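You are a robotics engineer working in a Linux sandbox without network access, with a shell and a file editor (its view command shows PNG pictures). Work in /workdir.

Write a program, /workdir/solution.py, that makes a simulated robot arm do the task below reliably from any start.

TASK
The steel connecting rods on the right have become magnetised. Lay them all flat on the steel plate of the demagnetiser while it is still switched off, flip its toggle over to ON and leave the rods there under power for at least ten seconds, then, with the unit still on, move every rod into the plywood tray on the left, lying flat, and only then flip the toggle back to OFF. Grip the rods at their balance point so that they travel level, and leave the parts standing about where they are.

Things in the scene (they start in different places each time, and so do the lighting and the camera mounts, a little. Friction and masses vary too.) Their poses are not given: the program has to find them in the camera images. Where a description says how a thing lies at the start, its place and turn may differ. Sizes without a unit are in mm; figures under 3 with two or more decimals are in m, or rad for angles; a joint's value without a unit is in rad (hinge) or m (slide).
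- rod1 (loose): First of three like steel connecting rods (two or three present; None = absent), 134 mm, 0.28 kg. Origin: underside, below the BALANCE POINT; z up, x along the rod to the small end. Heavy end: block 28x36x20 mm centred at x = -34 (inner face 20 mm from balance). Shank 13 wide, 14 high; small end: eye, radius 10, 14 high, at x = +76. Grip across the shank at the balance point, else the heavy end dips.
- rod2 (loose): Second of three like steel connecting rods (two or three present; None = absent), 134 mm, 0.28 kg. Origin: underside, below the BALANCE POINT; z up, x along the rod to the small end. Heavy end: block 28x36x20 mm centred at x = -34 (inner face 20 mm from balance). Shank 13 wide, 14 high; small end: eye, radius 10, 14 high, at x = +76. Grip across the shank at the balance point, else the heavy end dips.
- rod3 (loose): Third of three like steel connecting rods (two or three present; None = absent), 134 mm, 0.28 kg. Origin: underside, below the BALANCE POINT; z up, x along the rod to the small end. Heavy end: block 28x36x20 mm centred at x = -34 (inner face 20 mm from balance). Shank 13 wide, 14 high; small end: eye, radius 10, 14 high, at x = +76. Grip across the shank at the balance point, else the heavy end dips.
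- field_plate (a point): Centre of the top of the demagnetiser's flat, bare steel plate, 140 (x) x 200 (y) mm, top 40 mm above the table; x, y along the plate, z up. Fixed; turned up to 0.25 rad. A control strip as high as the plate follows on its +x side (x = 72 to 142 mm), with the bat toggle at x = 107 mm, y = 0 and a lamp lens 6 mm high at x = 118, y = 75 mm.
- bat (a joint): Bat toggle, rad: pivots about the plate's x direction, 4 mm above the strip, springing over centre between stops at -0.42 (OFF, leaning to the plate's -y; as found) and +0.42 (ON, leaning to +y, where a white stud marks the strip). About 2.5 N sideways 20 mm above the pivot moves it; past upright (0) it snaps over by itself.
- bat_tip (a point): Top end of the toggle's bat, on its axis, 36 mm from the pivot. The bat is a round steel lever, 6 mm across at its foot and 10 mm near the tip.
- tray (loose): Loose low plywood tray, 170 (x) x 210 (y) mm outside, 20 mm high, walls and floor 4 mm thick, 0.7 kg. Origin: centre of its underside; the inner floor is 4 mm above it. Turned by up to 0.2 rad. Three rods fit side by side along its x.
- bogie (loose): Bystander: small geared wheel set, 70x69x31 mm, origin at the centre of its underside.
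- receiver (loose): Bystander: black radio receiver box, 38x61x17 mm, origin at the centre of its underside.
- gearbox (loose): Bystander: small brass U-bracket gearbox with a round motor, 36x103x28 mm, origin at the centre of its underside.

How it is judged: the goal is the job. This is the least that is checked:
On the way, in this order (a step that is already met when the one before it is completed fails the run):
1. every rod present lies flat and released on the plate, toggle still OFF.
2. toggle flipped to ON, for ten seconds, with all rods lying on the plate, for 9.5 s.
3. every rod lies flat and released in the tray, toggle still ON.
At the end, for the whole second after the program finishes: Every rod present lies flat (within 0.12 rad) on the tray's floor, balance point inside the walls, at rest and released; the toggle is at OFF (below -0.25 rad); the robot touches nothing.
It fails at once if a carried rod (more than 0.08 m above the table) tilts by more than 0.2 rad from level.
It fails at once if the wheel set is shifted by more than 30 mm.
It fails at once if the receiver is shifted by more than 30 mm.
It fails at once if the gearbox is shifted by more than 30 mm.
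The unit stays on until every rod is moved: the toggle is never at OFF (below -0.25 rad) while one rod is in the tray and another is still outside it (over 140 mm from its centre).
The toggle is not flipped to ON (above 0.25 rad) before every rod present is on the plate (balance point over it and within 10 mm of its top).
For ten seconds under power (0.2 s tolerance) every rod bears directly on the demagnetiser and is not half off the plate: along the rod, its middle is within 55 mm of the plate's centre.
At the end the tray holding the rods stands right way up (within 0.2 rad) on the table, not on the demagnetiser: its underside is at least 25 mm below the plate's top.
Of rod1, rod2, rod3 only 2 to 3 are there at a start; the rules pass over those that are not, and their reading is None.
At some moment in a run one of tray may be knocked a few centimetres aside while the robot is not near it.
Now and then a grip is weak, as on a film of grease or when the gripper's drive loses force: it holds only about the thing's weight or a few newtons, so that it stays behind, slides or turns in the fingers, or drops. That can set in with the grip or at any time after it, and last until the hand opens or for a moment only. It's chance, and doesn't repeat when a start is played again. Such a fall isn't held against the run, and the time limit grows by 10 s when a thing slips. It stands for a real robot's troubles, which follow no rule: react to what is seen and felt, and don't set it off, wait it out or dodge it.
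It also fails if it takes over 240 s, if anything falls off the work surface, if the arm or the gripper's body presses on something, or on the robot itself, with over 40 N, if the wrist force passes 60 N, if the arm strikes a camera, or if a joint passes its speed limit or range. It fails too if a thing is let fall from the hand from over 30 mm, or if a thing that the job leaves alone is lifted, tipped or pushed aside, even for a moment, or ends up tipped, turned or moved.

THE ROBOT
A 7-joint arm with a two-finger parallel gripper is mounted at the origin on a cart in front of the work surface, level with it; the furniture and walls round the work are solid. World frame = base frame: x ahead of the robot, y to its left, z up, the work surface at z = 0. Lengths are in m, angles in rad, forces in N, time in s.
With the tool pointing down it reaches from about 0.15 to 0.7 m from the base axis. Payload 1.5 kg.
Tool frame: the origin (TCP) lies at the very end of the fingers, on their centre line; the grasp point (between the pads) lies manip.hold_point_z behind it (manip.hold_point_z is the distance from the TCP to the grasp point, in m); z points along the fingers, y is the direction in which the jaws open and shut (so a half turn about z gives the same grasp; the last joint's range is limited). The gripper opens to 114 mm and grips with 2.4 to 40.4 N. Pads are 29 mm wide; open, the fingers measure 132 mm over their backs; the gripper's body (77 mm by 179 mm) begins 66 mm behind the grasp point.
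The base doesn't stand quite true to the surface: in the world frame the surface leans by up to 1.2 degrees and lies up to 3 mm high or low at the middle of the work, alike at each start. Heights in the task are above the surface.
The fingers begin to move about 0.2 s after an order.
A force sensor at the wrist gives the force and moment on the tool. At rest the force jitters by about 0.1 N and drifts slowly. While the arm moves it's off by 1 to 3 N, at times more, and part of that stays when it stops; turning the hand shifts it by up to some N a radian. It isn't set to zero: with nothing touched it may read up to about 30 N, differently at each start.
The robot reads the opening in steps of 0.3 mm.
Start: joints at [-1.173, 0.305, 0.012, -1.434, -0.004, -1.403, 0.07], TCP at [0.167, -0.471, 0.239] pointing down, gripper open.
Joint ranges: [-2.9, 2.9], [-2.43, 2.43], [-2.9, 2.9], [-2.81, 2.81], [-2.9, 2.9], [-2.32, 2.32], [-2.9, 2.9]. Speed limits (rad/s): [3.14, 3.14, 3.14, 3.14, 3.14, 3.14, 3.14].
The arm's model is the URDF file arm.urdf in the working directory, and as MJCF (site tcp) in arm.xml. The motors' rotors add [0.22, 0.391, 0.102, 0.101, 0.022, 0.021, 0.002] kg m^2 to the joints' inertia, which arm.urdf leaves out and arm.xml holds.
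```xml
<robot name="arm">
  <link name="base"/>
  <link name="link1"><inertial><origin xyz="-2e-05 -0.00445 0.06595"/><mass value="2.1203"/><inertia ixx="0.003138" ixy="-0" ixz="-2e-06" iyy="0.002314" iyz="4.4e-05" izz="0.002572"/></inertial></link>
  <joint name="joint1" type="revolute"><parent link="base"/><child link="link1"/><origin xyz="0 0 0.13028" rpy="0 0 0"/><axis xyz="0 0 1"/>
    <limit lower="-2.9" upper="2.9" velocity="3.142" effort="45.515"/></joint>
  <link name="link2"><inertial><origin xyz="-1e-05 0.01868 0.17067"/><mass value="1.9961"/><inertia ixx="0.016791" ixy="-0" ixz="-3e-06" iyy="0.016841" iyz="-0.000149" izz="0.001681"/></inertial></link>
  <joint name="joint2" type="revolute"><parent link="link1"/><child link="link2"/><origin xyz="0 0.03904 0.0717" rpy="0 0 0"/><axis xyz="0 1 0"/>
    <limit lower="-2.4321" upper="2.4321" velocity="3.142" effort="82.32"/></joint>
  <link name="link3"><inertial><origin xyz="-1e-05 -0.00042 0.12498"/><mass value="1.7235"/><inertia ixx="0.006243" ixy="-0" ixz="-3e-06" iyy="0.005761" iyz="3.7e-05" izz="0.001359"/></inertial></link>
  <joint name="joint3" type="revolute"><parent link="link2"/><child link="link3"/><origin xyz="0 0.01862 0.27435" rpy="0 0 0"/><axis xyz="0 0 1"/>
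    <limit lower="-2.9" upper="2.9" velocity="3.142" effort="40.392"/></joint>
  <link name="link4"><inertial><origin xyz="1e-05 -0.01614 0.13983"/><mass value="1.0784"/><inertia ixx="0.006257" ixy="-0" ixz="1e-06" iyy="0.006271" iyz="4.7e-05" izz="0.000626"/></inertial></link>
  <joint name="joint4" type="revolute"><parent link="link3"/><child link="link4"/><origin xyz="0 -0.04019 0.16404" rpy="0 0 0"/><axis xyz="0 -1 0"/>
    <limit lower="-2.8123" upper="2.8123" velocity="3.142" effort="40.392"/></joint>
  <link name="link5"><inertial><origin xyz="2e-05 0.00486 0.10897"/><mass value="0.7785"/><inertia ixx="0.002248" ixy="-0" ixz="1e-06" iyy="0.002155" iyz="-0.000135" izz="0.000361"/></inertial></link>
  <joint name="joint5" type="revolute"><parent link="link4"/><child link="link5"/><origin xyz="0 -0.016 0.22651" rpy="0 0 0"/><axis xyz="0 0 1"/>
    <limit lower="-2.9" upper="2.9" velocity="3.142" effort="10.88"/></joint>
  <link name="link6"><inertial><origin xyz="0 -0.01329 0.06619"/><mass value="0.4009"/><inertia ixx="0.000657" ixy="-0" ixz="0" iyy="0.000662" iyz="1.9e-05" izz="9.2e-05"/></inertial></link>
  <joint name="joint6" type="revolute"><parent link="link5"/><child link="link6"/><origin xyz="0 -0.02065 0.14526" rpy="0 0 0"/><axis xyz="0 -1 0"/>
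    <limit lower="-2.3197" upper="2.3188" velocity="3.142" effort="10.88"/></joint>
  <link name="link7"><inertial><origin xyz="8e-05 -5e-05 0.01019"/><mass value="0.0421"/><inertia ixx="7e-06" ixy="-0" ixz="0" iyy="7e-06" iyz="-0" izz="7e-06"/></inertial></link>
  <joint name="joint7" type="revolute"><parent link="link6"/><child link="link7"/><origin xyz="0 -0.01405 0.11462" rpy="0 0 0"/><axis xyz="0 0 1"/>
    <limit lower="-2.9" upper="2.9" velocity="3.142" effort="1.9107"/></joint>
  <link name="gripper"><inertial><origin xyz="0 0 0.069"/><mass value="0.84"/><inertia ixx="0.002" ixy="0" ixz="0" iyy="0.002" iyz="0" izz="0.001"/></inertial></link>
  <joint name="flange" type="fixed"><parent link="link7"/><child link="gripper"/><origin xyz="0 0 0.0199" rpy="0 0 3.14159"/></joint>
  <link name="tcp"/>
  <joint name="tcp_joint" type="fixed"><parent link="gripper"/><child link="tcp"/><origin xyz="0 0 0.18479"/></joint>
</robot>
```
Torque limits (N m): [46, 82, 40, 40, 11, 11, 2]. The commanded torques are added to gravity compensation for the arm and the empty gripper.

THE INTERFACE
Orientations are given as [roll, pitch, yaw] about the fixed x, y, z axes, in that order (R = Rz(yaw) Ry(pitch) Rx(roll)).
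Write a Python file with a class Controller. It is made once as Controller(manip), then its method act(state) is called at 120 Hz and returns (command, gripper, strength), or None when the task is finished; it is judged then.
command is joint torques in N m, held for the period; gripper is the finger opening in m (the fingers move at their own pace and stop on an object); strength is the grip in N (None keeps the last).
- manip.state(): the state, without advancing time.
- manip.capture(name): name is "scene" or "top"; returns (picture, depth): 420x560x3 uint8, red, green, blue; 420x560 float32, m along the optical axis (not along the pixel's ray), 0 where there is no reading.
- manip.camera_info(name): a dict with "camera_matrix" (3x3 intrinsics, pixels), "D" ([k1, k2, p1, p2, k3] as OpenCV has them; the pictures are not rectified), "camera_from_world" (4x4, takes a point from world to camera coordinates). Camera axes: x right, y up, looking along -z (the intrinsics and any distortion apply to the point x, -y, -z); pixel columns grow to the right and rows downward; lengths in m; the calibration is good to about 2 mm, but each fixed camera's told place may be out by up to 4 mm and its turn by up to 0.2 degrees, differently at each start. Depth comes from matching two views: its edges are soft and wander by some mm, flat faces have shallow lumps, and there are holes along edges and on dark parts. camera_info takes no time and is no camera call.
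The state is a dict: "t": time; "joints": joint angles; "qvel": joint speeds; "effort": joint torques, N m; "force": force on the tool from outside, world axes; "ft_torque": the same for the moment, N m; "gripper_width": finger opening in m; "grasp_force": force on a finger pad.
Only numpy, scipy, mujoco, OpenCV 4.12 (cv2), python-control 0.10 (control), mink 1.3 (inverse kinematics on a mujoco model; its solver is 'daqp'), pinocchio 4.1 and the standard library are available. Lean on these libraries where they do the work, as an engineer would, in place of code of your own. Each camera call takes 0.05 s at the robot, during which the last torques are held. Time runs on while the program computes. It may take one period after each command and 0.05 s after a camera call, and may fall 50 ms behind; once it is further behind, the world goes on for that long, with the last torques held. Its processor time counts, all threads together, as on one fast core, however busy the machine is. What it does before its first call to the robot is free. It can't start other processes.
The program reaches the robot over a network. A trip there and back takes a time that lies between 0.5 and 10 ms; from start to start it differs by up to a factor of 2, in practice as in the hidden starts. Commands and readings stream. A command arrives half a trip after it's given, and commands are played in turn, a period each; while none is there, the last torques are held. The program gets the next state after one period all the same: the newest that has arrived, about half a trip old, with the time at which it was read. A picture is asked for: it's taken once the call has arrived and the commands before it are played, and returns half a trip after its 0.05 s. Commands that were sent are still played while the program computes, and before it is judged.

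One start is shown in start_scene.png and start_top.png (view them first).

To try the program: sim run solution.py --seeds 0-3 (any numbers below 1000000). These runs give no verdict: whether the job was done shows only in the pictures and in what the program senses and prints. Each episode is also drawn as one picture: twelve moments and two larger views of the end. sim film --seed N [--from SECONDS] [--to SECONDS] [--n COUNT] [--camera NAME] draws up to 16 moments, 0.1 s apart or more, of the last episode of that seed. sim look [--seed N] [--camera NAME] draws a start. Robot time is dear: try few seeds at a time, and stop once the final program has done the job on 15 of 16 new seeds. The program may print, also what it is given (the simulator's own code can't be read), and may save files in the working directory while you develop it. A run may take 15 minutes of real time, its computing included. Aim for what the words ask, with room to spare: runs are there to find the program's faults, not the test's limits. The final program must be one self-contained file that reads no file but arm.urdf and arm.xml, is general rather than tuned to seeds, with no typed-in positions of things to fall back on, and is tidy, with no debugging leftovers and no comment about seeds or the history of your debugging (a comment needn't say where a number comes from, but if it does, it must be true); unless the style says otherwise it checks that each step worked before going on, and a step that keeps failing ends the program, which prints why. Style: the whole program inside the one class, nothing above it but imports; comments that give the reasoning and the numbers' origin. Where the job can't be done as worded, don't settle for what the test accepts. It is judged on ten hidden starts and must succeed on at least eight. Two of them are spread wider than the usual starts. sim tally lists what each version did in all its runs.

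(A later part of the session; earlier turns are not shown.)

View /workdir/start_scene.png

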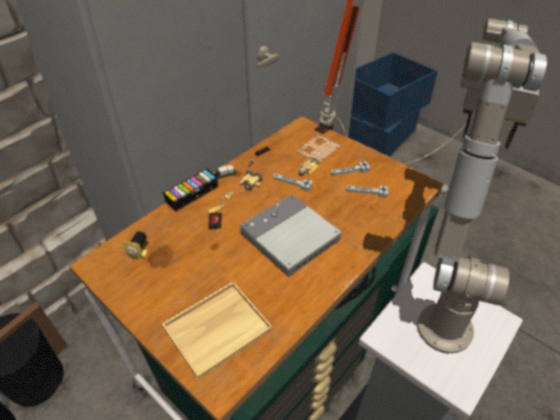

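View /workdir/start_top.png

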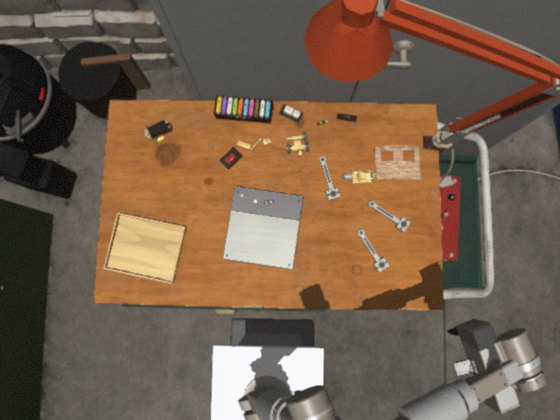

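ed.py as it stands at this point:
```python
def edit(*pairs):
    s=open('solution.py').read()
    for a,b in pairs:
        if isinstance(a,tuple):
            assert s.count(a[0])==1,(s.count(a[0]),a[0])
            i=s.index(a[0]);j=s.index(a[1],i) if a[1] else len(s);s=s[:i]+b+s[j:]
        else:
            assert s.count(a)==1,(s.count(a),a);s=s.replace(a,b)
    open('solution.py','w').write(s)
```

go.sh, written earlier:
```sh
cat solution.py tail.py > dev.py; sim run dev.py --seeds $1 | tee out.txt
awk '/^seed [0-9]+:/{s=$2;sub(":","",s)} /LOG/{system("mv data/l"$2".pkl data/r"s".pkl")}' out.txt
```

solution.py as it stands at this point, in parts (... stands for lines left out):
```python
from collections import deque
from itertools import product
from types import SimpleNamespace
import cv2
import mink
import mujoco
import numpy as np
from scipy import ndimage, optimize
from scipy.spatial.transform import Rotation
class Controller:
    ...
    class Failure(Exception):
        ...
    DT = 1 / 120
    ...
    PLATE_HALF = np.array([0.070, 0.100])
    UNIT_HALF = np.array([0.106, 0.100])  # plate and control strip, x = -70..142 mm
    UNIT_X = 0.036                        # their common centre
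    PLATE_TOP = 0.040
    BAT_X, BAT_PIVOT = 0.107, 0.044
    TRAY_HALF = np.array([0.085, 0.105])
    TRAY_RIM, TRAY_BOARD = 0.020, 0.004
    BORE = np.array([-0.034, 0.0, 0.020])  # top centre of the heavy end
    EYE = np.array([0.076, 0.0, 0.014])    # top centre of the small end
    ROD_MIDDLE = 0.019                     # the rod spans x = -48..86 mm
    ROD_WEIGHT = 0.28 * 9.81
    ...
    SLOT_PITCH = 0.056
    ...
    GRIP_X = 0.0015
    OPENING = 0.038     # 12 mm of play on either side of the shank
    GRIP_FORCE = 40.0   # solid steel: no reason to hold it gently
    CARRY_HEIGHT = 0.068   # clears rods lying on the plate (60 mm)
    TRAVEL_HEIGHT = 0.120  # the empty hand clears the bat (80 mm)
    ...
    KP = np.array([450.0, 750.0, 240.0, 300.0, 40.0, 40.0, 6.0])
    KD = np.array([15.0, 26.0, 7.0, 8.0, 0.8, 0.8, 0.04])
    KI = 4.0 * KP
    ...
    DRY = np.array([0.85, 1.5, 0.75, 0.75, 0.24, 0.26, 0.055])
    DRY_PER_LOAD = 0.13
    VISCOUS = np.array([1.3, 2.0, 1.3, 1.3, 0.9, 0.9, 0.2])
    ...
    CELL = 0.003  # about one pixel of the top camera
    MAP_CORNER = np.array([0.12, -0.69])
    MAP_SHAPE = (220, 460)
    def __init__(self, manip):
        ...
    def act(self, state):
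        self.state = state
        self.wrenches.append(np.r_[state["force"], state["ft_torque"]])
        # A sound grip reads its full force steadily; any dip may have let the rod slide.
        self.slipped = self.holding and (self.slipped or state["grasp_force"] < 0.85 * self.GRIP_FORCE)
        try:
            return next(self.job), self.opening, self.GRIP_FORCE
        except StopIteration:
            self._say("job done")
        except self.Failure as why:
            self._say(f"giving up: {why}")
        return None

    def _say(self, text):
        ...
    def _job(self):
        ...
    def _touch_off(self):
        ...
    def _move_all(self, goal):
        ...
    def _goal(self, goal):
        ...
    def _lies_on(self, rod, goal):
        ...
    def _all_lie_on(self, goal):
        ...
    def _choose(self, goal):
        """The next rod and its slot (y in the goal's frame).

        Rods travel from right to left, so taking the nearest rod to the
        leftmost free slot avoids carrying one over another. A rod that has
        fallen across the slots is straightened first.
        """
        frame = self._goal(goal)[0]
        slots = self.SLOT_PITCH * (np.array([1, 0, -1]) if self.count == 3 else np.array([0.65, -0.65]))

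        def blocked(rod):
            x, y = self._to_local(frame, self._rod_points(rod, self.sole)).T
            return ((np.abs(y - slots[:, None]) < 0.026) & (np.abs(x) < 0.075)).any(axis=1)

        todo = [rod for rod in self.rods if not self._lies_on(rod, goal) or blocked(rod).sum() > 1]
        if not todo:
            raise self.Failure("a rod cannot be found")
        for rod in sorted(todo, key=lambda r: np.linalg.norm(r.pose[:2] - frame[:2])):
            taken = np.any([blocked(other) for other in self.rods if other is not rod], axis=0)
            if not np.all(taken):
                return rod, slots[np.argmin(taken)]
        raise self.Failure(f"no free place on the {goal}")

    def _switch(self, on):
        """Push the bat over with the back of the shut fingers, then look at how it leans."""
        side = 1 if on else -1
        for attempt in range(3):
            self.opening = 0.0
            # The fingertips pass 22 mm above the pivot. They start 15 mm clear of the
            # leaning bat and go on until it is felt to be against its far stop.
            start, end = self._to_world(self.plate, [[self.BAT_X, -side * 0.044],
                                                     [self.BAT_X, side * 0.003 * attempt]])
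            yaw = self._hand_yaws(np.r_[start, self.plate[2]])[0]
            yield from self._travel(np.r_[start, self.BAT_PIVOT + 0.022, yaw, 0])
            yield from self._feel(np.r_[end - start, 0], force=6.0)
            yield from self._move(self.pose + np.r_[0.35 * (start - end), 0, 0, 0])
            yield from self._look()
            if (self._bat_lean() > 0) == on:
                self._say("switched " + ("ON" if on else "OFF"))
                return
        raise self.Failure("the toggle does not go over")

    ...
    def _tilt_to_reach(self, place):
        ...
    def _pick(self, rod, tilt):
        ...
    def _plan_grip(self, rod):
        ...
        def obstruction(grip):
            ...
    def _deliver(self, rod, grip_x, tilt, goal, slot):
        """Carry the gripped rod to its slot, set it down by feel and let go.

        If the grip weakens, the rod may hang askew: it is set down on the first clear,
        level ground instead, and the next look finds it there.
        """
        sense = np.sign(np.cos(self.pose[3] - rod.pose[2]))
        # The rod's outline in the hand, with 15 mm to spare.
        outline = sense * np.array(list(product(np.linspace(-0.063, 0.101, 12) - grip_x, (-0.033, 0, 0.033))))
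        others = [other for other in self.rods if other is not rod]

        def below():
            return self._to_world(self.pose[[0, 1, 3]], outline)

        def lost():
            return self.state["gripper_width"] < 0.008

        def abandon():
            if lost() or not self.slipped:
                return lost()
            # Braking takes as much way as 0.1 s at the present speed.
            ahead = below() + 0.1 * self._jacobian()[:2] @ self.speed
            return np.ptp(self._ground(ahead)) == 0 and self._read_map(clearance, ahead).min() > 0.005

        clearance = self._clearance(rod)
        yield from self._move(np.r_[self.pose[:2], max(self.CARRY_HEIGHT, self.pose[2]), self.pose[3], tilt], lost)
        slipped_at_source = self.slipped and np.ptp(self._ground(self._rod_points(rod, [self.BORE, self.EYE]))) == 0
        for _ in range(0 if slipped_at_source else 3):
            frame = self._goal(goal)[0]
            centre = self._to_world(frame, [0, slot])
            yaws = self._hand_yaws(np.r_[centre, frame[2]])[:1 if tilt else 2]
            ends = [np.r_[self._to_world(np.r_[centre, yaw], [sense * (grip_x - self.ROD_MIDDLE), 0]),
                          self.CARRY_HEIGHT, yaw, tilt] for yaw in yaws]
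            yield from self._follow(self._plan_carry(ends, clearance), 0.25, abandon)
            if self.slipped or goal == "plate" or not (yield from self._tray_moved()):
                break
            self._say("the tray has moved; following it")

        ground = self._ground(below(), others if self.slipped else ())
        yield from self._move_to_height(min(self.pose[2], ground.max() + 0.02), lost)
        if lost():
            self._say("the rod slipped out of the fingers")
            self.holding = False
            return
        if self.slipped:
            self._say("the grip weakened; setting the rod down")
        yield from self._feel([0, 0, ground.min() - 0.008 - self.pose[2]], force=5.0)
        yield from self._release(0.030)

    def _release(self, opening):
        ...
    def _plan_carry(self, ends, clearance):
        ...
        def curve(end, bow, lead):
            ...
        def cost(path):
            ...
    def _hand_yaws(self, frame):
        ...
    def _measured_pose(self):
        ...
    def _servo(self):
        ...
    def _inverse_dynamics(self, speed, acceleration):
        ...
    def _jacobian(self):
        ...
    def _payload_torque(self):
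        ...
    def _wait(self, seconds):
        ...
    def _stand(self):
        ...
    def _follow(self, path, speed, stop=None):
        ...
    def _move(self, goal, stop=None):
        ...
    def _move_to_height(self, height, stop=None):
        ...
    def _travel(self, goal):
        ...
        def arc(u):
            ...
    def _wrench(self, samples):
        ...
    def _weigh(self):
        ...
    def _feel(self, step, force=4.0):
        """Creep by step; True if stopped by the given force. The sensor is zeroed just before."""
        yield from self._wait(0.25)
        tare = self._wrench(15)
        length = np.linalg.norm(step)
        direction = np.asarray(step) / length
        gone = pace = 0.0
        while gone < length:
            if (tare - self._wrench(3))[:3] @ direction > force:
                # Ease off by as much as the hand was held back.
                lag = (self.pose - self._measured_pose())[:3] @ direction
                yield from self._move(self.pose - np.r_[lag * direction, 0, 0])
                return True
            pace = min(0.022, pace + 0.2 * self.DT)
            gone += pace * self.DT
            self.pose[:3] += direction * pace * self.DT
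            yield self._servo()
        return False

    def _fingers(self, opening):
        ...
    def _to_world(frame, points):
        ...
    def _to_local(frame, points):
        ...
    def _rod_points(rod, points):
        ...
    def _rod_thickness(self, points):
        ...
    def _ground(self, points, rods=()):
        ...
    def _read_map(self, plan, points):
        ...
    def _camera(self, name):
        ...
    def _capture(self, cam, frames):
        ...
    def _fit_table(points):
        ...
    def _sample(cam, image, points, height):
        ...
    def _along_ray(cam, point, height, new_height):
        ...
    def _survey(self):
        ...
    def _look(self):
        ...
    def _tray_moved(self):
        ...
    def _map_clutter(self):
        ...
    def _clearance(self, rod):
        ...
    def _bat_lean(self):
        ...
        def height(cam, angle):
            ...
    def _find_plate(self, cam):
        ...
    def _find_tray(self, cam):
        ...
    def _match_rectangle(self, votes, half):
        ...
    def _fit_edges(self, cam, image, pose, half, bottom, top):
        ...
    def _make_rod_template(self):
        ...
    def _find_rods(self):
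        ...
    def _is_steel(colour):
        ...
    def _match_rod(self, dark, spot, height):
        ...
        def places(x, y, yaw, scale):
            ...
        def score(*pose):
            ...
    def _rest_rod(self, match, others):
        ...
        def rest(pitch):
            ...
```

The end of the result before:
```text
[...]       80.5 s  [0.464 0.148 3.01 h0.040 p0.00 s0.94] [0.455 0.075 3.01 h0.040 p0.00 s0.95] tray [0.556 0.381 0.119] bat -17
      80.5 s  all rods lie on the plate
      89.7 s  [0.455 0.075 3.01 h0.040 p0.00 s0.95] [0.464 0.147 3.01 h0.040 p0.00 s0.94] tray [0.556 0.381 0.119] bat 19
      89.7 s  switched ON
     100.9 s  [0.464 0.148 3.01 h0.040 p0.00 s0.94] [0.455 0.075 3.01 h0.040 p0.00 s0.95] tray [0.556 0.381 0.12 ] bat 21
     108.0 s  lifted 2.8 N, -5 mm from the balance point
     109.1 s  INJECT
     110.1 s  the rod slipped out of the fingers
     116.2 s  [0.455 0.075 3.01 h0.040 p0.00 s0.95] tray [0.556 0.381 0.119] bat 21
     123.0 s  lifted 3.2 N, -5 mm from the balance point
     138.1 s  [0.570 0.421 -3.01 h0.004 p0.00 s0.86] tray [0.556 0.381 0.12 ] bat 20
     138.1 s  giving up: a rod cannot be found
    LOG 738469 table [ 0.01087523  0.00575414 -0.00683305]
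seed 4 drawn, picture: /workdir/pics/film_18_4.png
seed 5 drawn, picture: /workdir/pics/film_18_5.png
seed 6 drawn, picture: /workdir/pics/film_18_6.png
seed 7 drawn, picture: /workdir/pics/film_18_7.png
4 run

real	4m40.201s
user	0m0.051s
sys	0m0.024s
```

```bash
cd /workdir; cat > rp.py <<'E'
import pickle,numpy as np,cv2,sys,time
from solution import Controller
np.set_printoptions(precision=3,suppress=True,linewidth=160)
import matplotlib; matplotlib.use('Agg'); import matplotlib.pyplot as plt
class M:
    def __init__(s,d): s.d=d;s.f={}
    def camera_info(s,n): return s.d[n+'_info']
    def capture(s,n): return s.f[n]
def looks(f):
    d=pickle.load(open(f'data/{f}.pkl','rb'));m=M(d);c=Controller(m);c.state={'t':0};prev=None
    for i,(t,n,a,b) in enumerate(d['C']):
        m.f[n]=(a,(b/1e4).astype('f4'))
        if i==1:c._survey()
        elif n=='scene' and prev=='top':
            for cam in (c.top,c.scene):c._capture(cam,1)
            c.tray=c._find_tray(c.top);yield t,c
        prev=n
if __name__=='__main__':
    A=sys.argv[1:];fig,ax=plt.subplots(len(A),4,figsize=(20,4.2*len(A)),squeeze=False)
    for a,r in zip(A,ax):
        f,T=a.split(':')
        for t,c in looks(f):
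            if t>float(T)-.2:break
        g=np.moveaxis(np.mgrid[170:-170:-1,250:-220:-1],0,-1)/1000+c.plate[:2]
        for j,cam in enumerate((c.top,c.scene)):
            r[2*j].imshow(c._sample(cam,cam.colour,g,.03)/255);r[2*j+1].imshow(c._sample(cam,cam.height,g,.03),vmin=-.005,vmax=.08,cmap='turbo')
    plt.tight_layout();plt.savefig('v.png',dpi=95)
E
for s in 4 5 6 7; do cp data/r$s.pkl data/i$s.pkl; done; python rp.py i4:18.3 i6:44.5 i7:116.2 i7:55.9
python - <<'E'
from rp import *
fig,ax=plt.subplots(4,3,figsize=(18,10))
for j,(f,a,b) in enumerate((('i5',21.5,25.5),('i7',10,14),('i7',59,64))):
    L=pickle.load(open(f'data/{f}.pkl','rb'))['L'];L=L[(L[:,0]>a)&(L[:,0]<b)]
    for i,k in enumerate(([3,8],[11,12,13],[17],[18])):ax[i,j].plot(L[:,0],L[:,k])
plt.tight_layout();plt.savefig('p.png',dpi=80)
E
```

View /workdir/v.png

View /workdir/p.png

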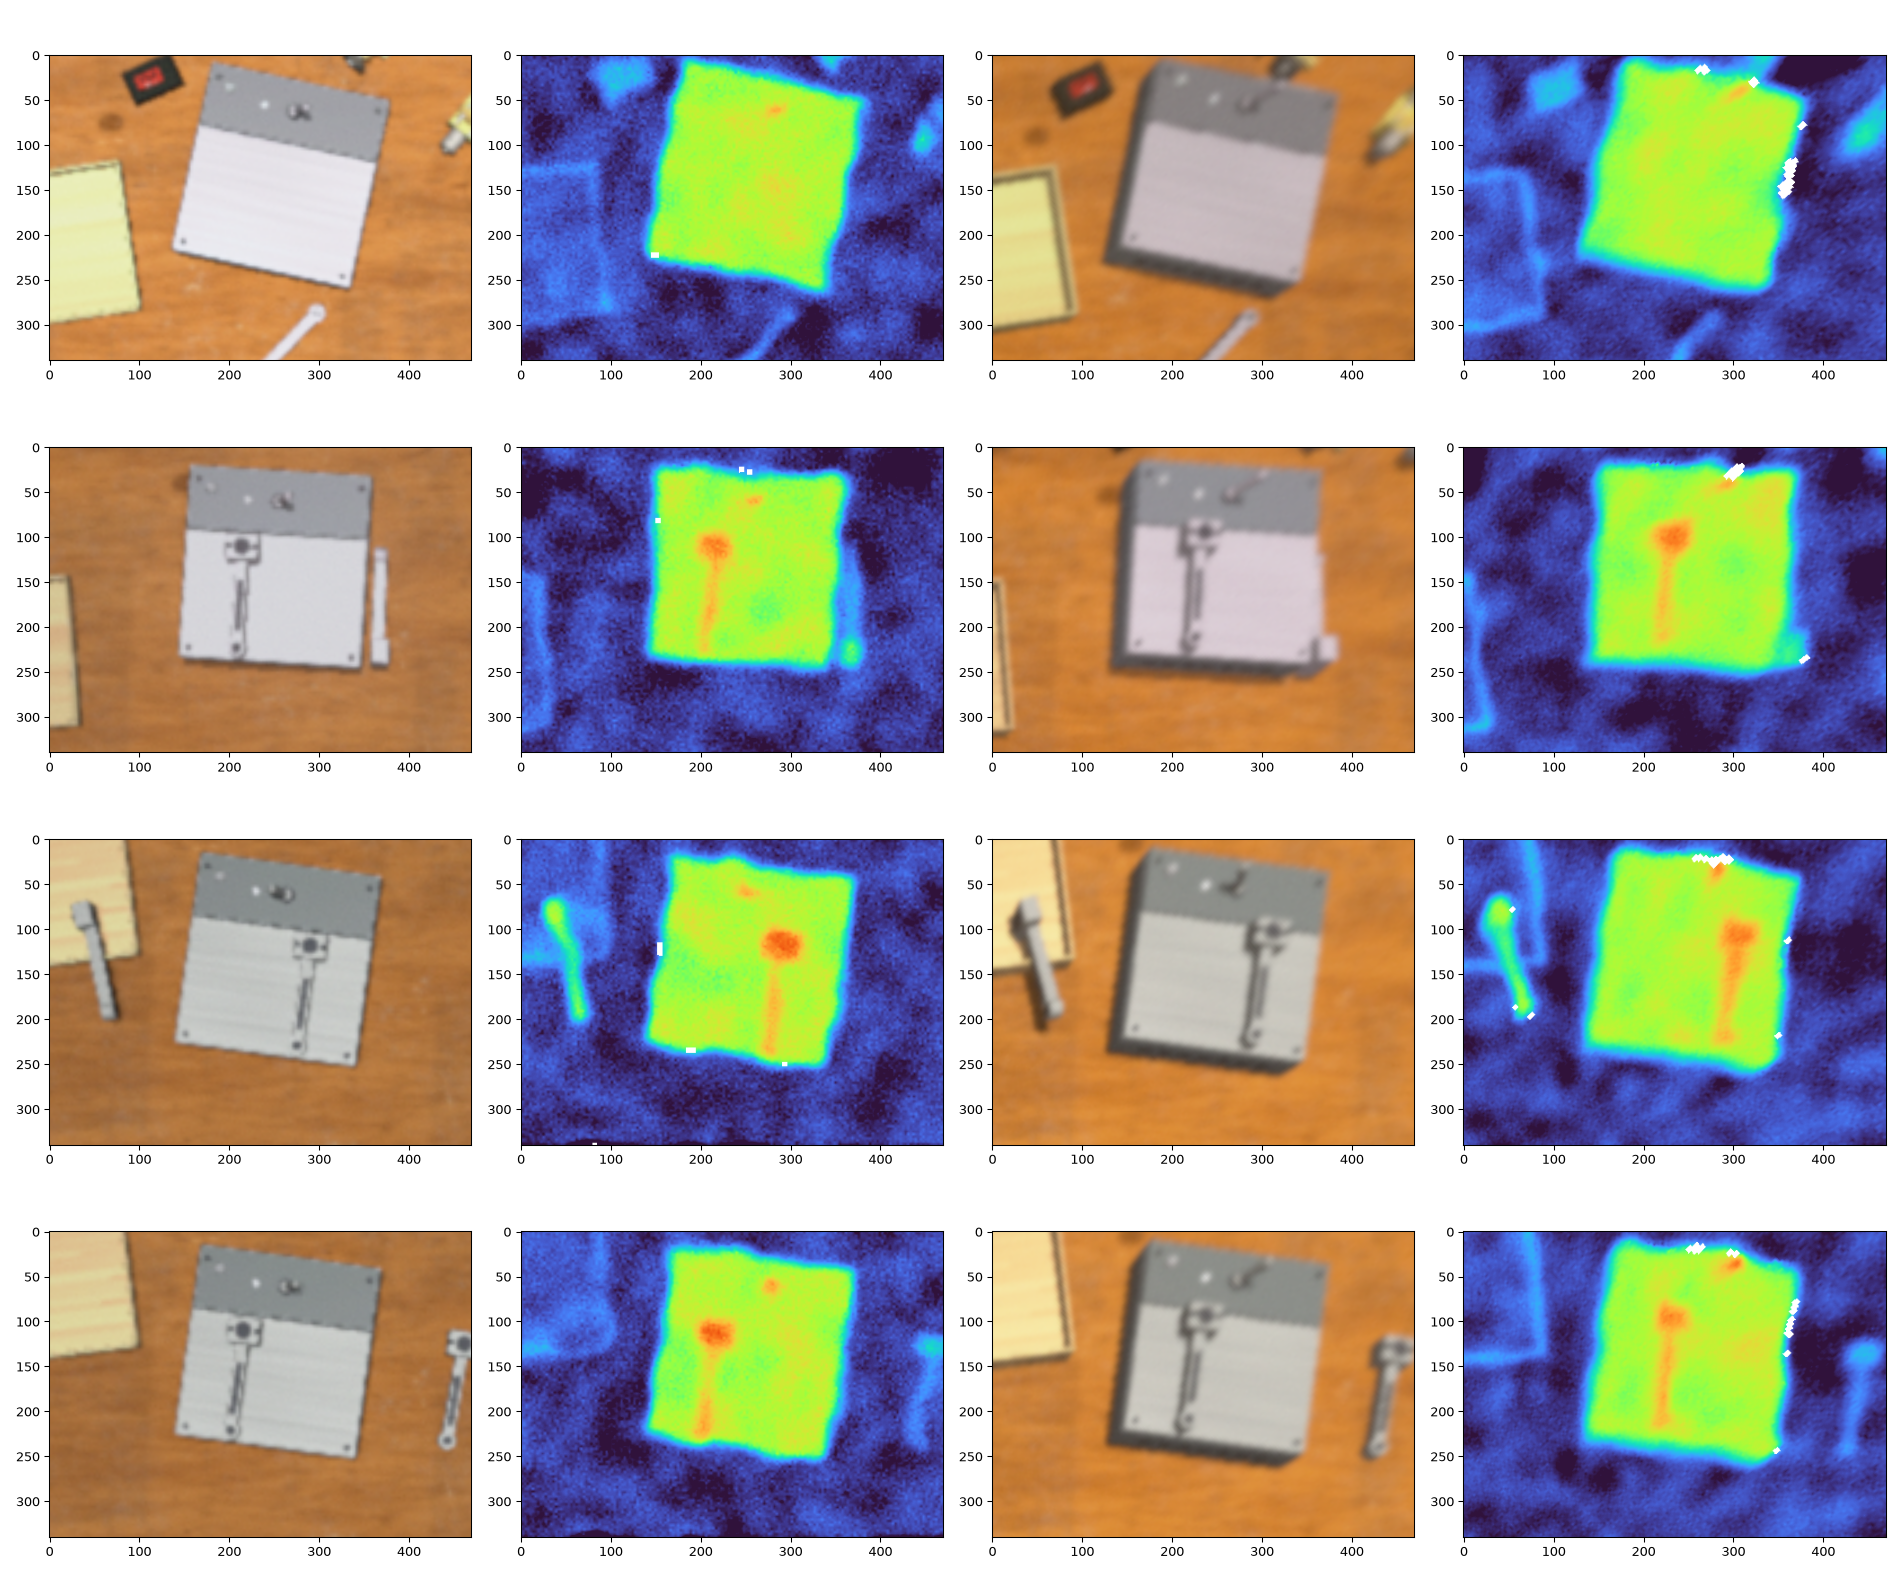

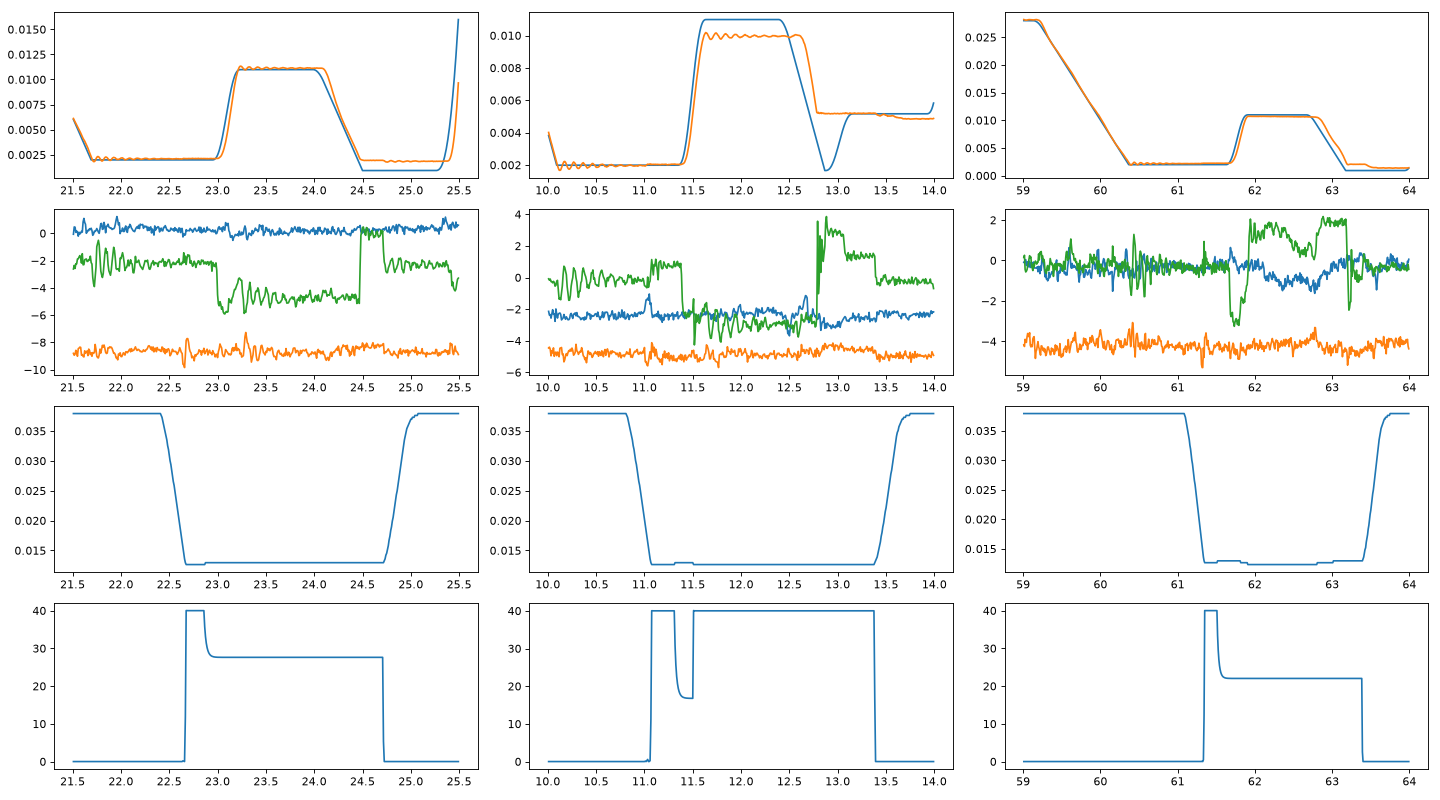

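```bash
cd /workdir; python - <<'E'
from ed import edit
edit(
("0.85 * self.GRIP_FORCE","0.92 * self.GRIP_FORCE"),
(("        yield from self._move(np.r_[self.pose[:2], max(self.CARRY","            frame = self._goal(goal)[0]\n            centre"),
'''        raised = np.r_[self.pose[:2], max(self.CARRY_HEIGHT, self.pose[2]), self.pose[3], tilt]
        yield from self._move(raised, stop=lambda: self.slipped)
        for _ in range(3):
            if self.slipped:
                break
'''),
("clearance), 0.25, abandon)","clearance), 0.3, abandon)"),
(("            if (tare - self._wrench(3))","            pace = min("),'''            if (tare - self._wrench(3))[:3] @ direction > force:
                # A real contact lasts; a jolt of the sensor does not.
                yield from self._wait(0.15)
                if (tare - self._wrench(12))[:3] @ direction > force / 2:
                    # Ease off by as much as the hand was held back.
                    lag = (self.pose - self._measured_pose())[:3] @ direction
                    yield from self._move(self.pose - np.r_[lag * direction, 0, 0])
                    return True
                pace = 0.0
'''),
("force=6.0)","force=8.0 + 2 * attempt)"),
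("            # leaning bat and go on until it is felt to be against its far stop.","            # leaning bat and go on to above the pivot, unless it is felt to be at its far stop."),
('"a rod cannot be found"','"a rod cannot be found; it may have fallen on its side or back"'),
)
E
cat > inj2.py <<'E'
B2=Controller
class Controller(B2):
    n={'plate':0,'tray':0}
    def _tilt_to_reach(s,p):
        return super()._tilt_to_reach([.8,0]) if s.n['tray']>=2 else super()._tilt_to_reach(p)
    def _deliver(s,rod,gx,tilt,goal,slot):
        s.n[goal]+=1;s.g=goal
        if goal=='tray' and s.n[goal]==2:
            s._say('INJECT stale tray');s.tray=s.tray+[.03,.02,.05];s.scene.tray=s.scene.tray+[.03,.02,.05]
        yield from super()._deliver(rod,gx,tilt,goal,slot)
    def _plan_carry(s,ends,c):
        k=s.g,s.n[s.g]
        for e in ends:
            if k==('plate',1): e[:2]=s._to_world(s.plate,[-.082,.02])
            if k==('plate',3): e[:2]=s._to_world(s.plate,[0,.03]);e[3]+=1.1
            if k==('tray',1): e[0]-=.045
        if k in(('plate',1),('plate',3),('tray',1)):s._say(f'INJECT misplace {k}')
        return super()._plan_carry(ends,c)
E
time bash go.sh 4-6 inj2.py
```

```text
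seed 4: ran (148.95 s, 6.47 s of it while the program computed)
  peaks (forces smoothed over 0.04 s; joint_speed as a share of its limit): {'wrist_N': 5.95, 'joint_speed': 0.39}
  printed:
       1.1 s  [0.405 -0.167 -0.13 h0.000 p0.00 s0.95] [0.578 -0.392 3.03 h0.000 p0.00 s0.90] tray [0.484 0.274 0.146] bat -11
       1.1 s  2 rods found
      12.0 s  lifted 2.8 N, +2 mm from the balance point
      12.4 s  INJECT misplace ('plate', 1)
      19.4 s  [0.578 -0.392 3.02 h0.000 p0.00 s0.90] [0.376 0.061 -0.22 h0.000 p0.00 s0.96] tray [0.483 0.274 0.145] bat -14
      26.7 s  lifted 3.0 N, +4 mm from the balance point
      33.7 s  [0.578 -0.392 3.03 h0.000 p0.00 s0.90] [0.516 0.047 -0.19 h0.040 p0.00 s0.95] tray [0.484 0.274 0.146] bat -18
      40.3 s  lifted 3.2 N, -7 mm from the balance point
      40.8 s  INJECT misplace ('plate', 3)
      49.3 s  [0.515 0.047 -0.19 h0.040 p0.00 s0.88] [0.535 0.043 -2.25 h0.054 p0.00 s0.95] tray [0.484 0.274 0.145] bat -15
      56.7 s  lifted 3.2 N, -4 mm from the balance point
      65.2 s  [0.515 0.047 -0.19 h0.040 p0.00 s0.95] [0.536 -0.032 2.93 h0.040 p0.00 s0.95] tray [0.483 0.274 0.146] bat -15
      65.2 s  all rods lie on the plate
      74.4 s  [0.536 -0.032 2.93 h0.040 p0.00 s0.95] [0.515 0.047 -0.19 h0.040 p0.00 s0.95] tray [0.483 0.274 0.145] bat 24
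      74.4 s  switched ON
      85.7 s  [0.536 -0.031 2.93 h0.040 p0.00 s0.95] [0.515 0.047 -0.19 h0.040 p0.00 s0.95] tray [0.484 0.274 0.146] bat 27
      92.8 s  lifted 2.7 N, +2 mm from the balance point
      93.1 s  INJECT misplace ('tray', 1)
     101.9 s  [0.536 -0.032 2.93 h0.040 p0.00 s0.95] [0.414 0.308 0.15 h0.017 p-0.15 s0.93] tray [0.484 0.274 0.145] bat 25
     109.9 s  lifted 2.9 N, -28 mm from the balance point
     109.9 s  INJECT stale tray
     111.1 s  the tray has moved; following it
     119.7 s  [0.536 -0.031 2.93 h0.040 p0.00 s0.95] [0.461 0.310 0.13 h0.004 p0.00 s0.92] tray [0.484 0.274 0.145] bat 17
     126.5 s  lifted 2.9 N, -63 mm from the balance point
     137.0 s  [0.461 0.310 0.13 h0.004 p0.00 s0.92] [0.507 0.243 -3.00 h0.004 p0.00 s0.91] tray [0.483 0.274 0.146] bat 24
     137.0 s  all rods lie on the tray
     146.7 s  [0.461 0.310 0.13 h0.004 p0.00 s0.92] [0.507 0.243 -3.00 h0.004 p0.00 s0.91] tray [0.483 0.274 0.145] bat -17
     146.7 s  switched OFF
     146.7 s  job done
    LOG 289704 table [ 0.00531267  0.00411075 -0.00408841]
seed 5: ran (176.11 s, 4.14 s of it while the program computed)
  peaks (forces smoothed over 0.04 s; joint_speed as a share of its limit): {'wrist_N': 7.8, 'joint_speed': 1.03}
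  printed:
       1.1 s  [0.553 -0.239 -1.05 h0.000 p0.00 s0.96] [0.412 -0.322 -0.20 h0.000 p0.00 s0.93] tray [ 0.479  0.381 -0.183] bat -19
       1.1 s  2 rods found
      12.6 s  lifted 2.5 N, +0 mm from the balance point
      13.1 s  INJECT misplace ('plate', 1)
      21.6 s  [0.412 -0.322 -0.20 h0.000 p0.00 s0.93] [0.362 0.146 -0.11 h0.016 p0.36 s0.92] tray [ 0.546  0.364 -0.183] bat -18
      28.9 s  lifted 2.5 N, +60 mm from the balance point
      34.7 s  lifted 2.3 N, +67 mm from the balance point
      41.8 s  [0.412 -0.322 -0.20 h0.000 p0.00 s0.93] [0.470 0.147 -0.11 h0.040 p0.00 s0.95] tray [ 0.546  0.364 -0.183] bat -25
      48.0 s  lifted 3.4 N, +3 mm from the balance point
      48.5 s  INJECT misplace ('plate', 3)
      57.0 s  [0.470 0.147 -0.10 h0.040 p0.00 s0.89] [0.495 0.141 1.00 h0.054 p0.00 s0.97] tray [ 0.546  0.364 -0.183] bat -25
      64.3 s  lifted 3.4 N, -3 mm from the balance point
      72.9 s  [0.470 0.147 -0.11 h0.040 p0.00 s0.95] [0.468 0.078 -0.11 h0.040 p0.00 s0.94] tray [ 0.546  0.364 -0.182] bat -18
      72.9 s  all rods lie on the plate
      82.3 s  [0.468 0.078 -0.11 h0.040 p0.00 s0.94] [0.470 0.147 -0.11 h0.040 p0.00 s0.95] tray [ 0.546  0.364 -0.183] bat 18
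      82.3 s  switched ON
      93.4 s  [0.468 0.078 -0.11 h0.040 p0.00 s0.94] [0.470 0.147 -0.11 h0.040 p0.00 s0.95] tray [ 0.546  0.364 -0.182] bat 22
     100.3 s  lifted 2.2 N, -5 mm from the balance point
     101.9 s  the grip was weak; trying afresh
     105.1 s  [0.468 0.079 -0.11 h0.040 p0.00 s0.94] [0.470 0.149 -0.12 h0.040 p0.00 s0.97] tray [ 0.546  0.364 -0.183] bat 16
     112.1 s  lifted 2.3 N, -2 mm from the balance point
     112.4 s  INJECT misplace ('tray', 1)
     122.4 s  [0.468 0.078 -0.11 h0.040 p0.00 s0.95] [0.489 0.405 -0.18 h0.017 p-0.15 s0.93] tray [ 0.546  0.364 -0.184] bat 15
     131.0 s  lifted 2.3 N, -30 mm from the balance point
     131.0 s  INJECT stale tray
     132.1 s  the tray has moved; following it
     141.4 s  [0.468 0.079 -0.11 h0.040 p0.00 s0.94] [0.535 0.403 -0.19 h0.004 p0.00 s0.93] tray [ 0.546  0.364 -0.183] bat 15
     148.3 s  lifted 3.3 N, +60 mm from the balance point
     153.7 s  lifted 3.5 N, +64 mm from the balance point
     164.0 s  [0.535 0.403 -0.19 h0.004 p0.00 s0.93] [0.515 0.333 -0.17 h0.004 p0.00 s0.94] tray [ 0.546  0.364 -0.182] bat 25
     164.0 s  all rods lie on the tray
     174.0 s  [0.515 0.333 -0.17 h0.004 p0.00 s0.94] [0.535 0.403 -0.19 h0.004 p0.00 s0.93] tray [ 0.546  0.364 -0.183] bat -19
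     174.0 s  switched OFF
     174.0 s  job done
    LOG 542154 table [ 0.00602089  0.00487239 -0.00463281]
seed 6: ran (178.77 s, 5.09 s of it while the program computed)
  peaks (forces smoothed over 0.04 s; joint_speed as a share of its limit): {'wrist_N': 6.41, 'joint_speed': 0.49}
  printed:
       1.1 s  [0.480 -0.222 -0.57 h0.000 p0.00 s0.97] [0.583 -0.106 -2.80 h0.000 p0.00 s0.95] tray [0.433 0.376 0.075] bat -24
       1.1 s  2 rods found
      12.2 s  lifted 3.5 N, +4 mm from the balance point
      12.7 s  INJECT misplace ('plate', 1)
      20.2 s  [0.480 -0.222 -0.57 h0.000 p0.00 s0.97] [0.367 0.114 3.07 h0.000 p0.00 s0.96] tray [0.434 0.42  0.077] bat -16
      27.5 s  lifted -1.1 N, -15 mm from the balance point
      29.1 s  the grip was weak; trying afresh
      32.6 s  [0.480 -0.222 -0.57 h0.000 p0.00 s0.97] [0.367 0.113 3.07 h0.000 p0.00 s0.96] tray [0.434 0.42  0.077] bat -12
      39.8 s  lifted 3.6 N, -2 mm from the balance point
      47.4 s  [0.480 -0.222 -0.57 h0.000 p0.00 s0.97] [0.518 0.121 3.08 h0.040 p0.00 s0.94] tray [0.434 0.42  0.078] bat -17
      53.6 s  lifted 2.4 N, -3 mm from the balance point
      54.0 s  INJECT misplace ('plate', 3)
      65.3 s  [0.494 0.091 1.02 h0.040 p0.00 s0.97] [0.516 0.119 3.08 h0.054 p0.00 s0.90] tray [0.434 0.42  0.077] bat -12
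      72.6 s  lifted 2.6 N, +3 mm from the balance point
      81.2 s  [0.518 0.121 3.08 h0.040 p0.00 s0.94] [0.478 0.051 -0.05 h0.040 p0.00 s0.96] tray [0.434 0.42  0.077] bat -20
      81.2 s  all rods lie on the plate
      90.6 s  [0.518 0.121 3.08 h0.040 p0.00 s0.94] [0.478 0.050 -0.05 h0.040 p0.00 s0.96] tray [0.434 0.42  0.077] bat 23
      90.6 s  switched ON
     101.8 s  [0.518 0.121 3.08 h0.040 p0.00 s0.94] [0.478 0.050 -0.05 h0.040 p0.00 s0.96] tray [0.434 0.42  0.077] bat 22
     108.8 s  lifted 3.3 N, -1 mm from the balance point
     109.1 s  INJECT misplace ('tray', 1)
     119.7 s  [0.478 0.050 -0.05 h0.040 p0.00 s0.96] [0.404 0.455 -3.06 h0.012 p0.15 s0.91] tray [0.434 0.42  0.077] bat 26
     128.4 s  lifted 3.7 N, +37 mm from the balance point
     133.8 s  lifted 3.6 N, +46 mm from the balance point
     133.8 s  INJECT stale tray
     135.1 s  the tray has moved; following it
     144.0 s  [0.478 0.050 -0.05 h0.040 p0.00 s0.96] [0.454 0.456 -3.05 h0.004 p0.00 s0.93] tray [0.434 0.42  0.076] bat 21
     150.8 s  lifted 2.7 N, +48 mm from the balance point
     156.2 s  lifted 2.7 N, +51 mm from the balance point
     166.8 s  [0.454 0.456 -3.05 h0.004 p0.00 s0.93] [0.412 0.379 0.10 h0.004 p0.00 s0.95] tray [0.434 0.42  0.078] bat 21
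     166.8 s  all rods lie on the tray
     176.7 s  [0.454 0.456 -3.05 h0.004 p0.00 s0.93] [0.412 0.379 0.10 h0.004 p0.00 s0.95] tray [0.434 0.42  0.078] bat -17
     176.7 s  switched OFF
     176.7 s  job done
    LOG 983305 table [ 0.00827206  0.00507186 -0.00573492]
seed 4 drawn, picture: /workdir/pics/film_21_4.png
seed 5 drawn, picture: /workdir/pics/film_21_5.png
seed 6 drawn, picture: /workdir/pics/film_21_6.png
3 run

real	5m3.489s
user	0m0.040s
sys	0m0.026s
```

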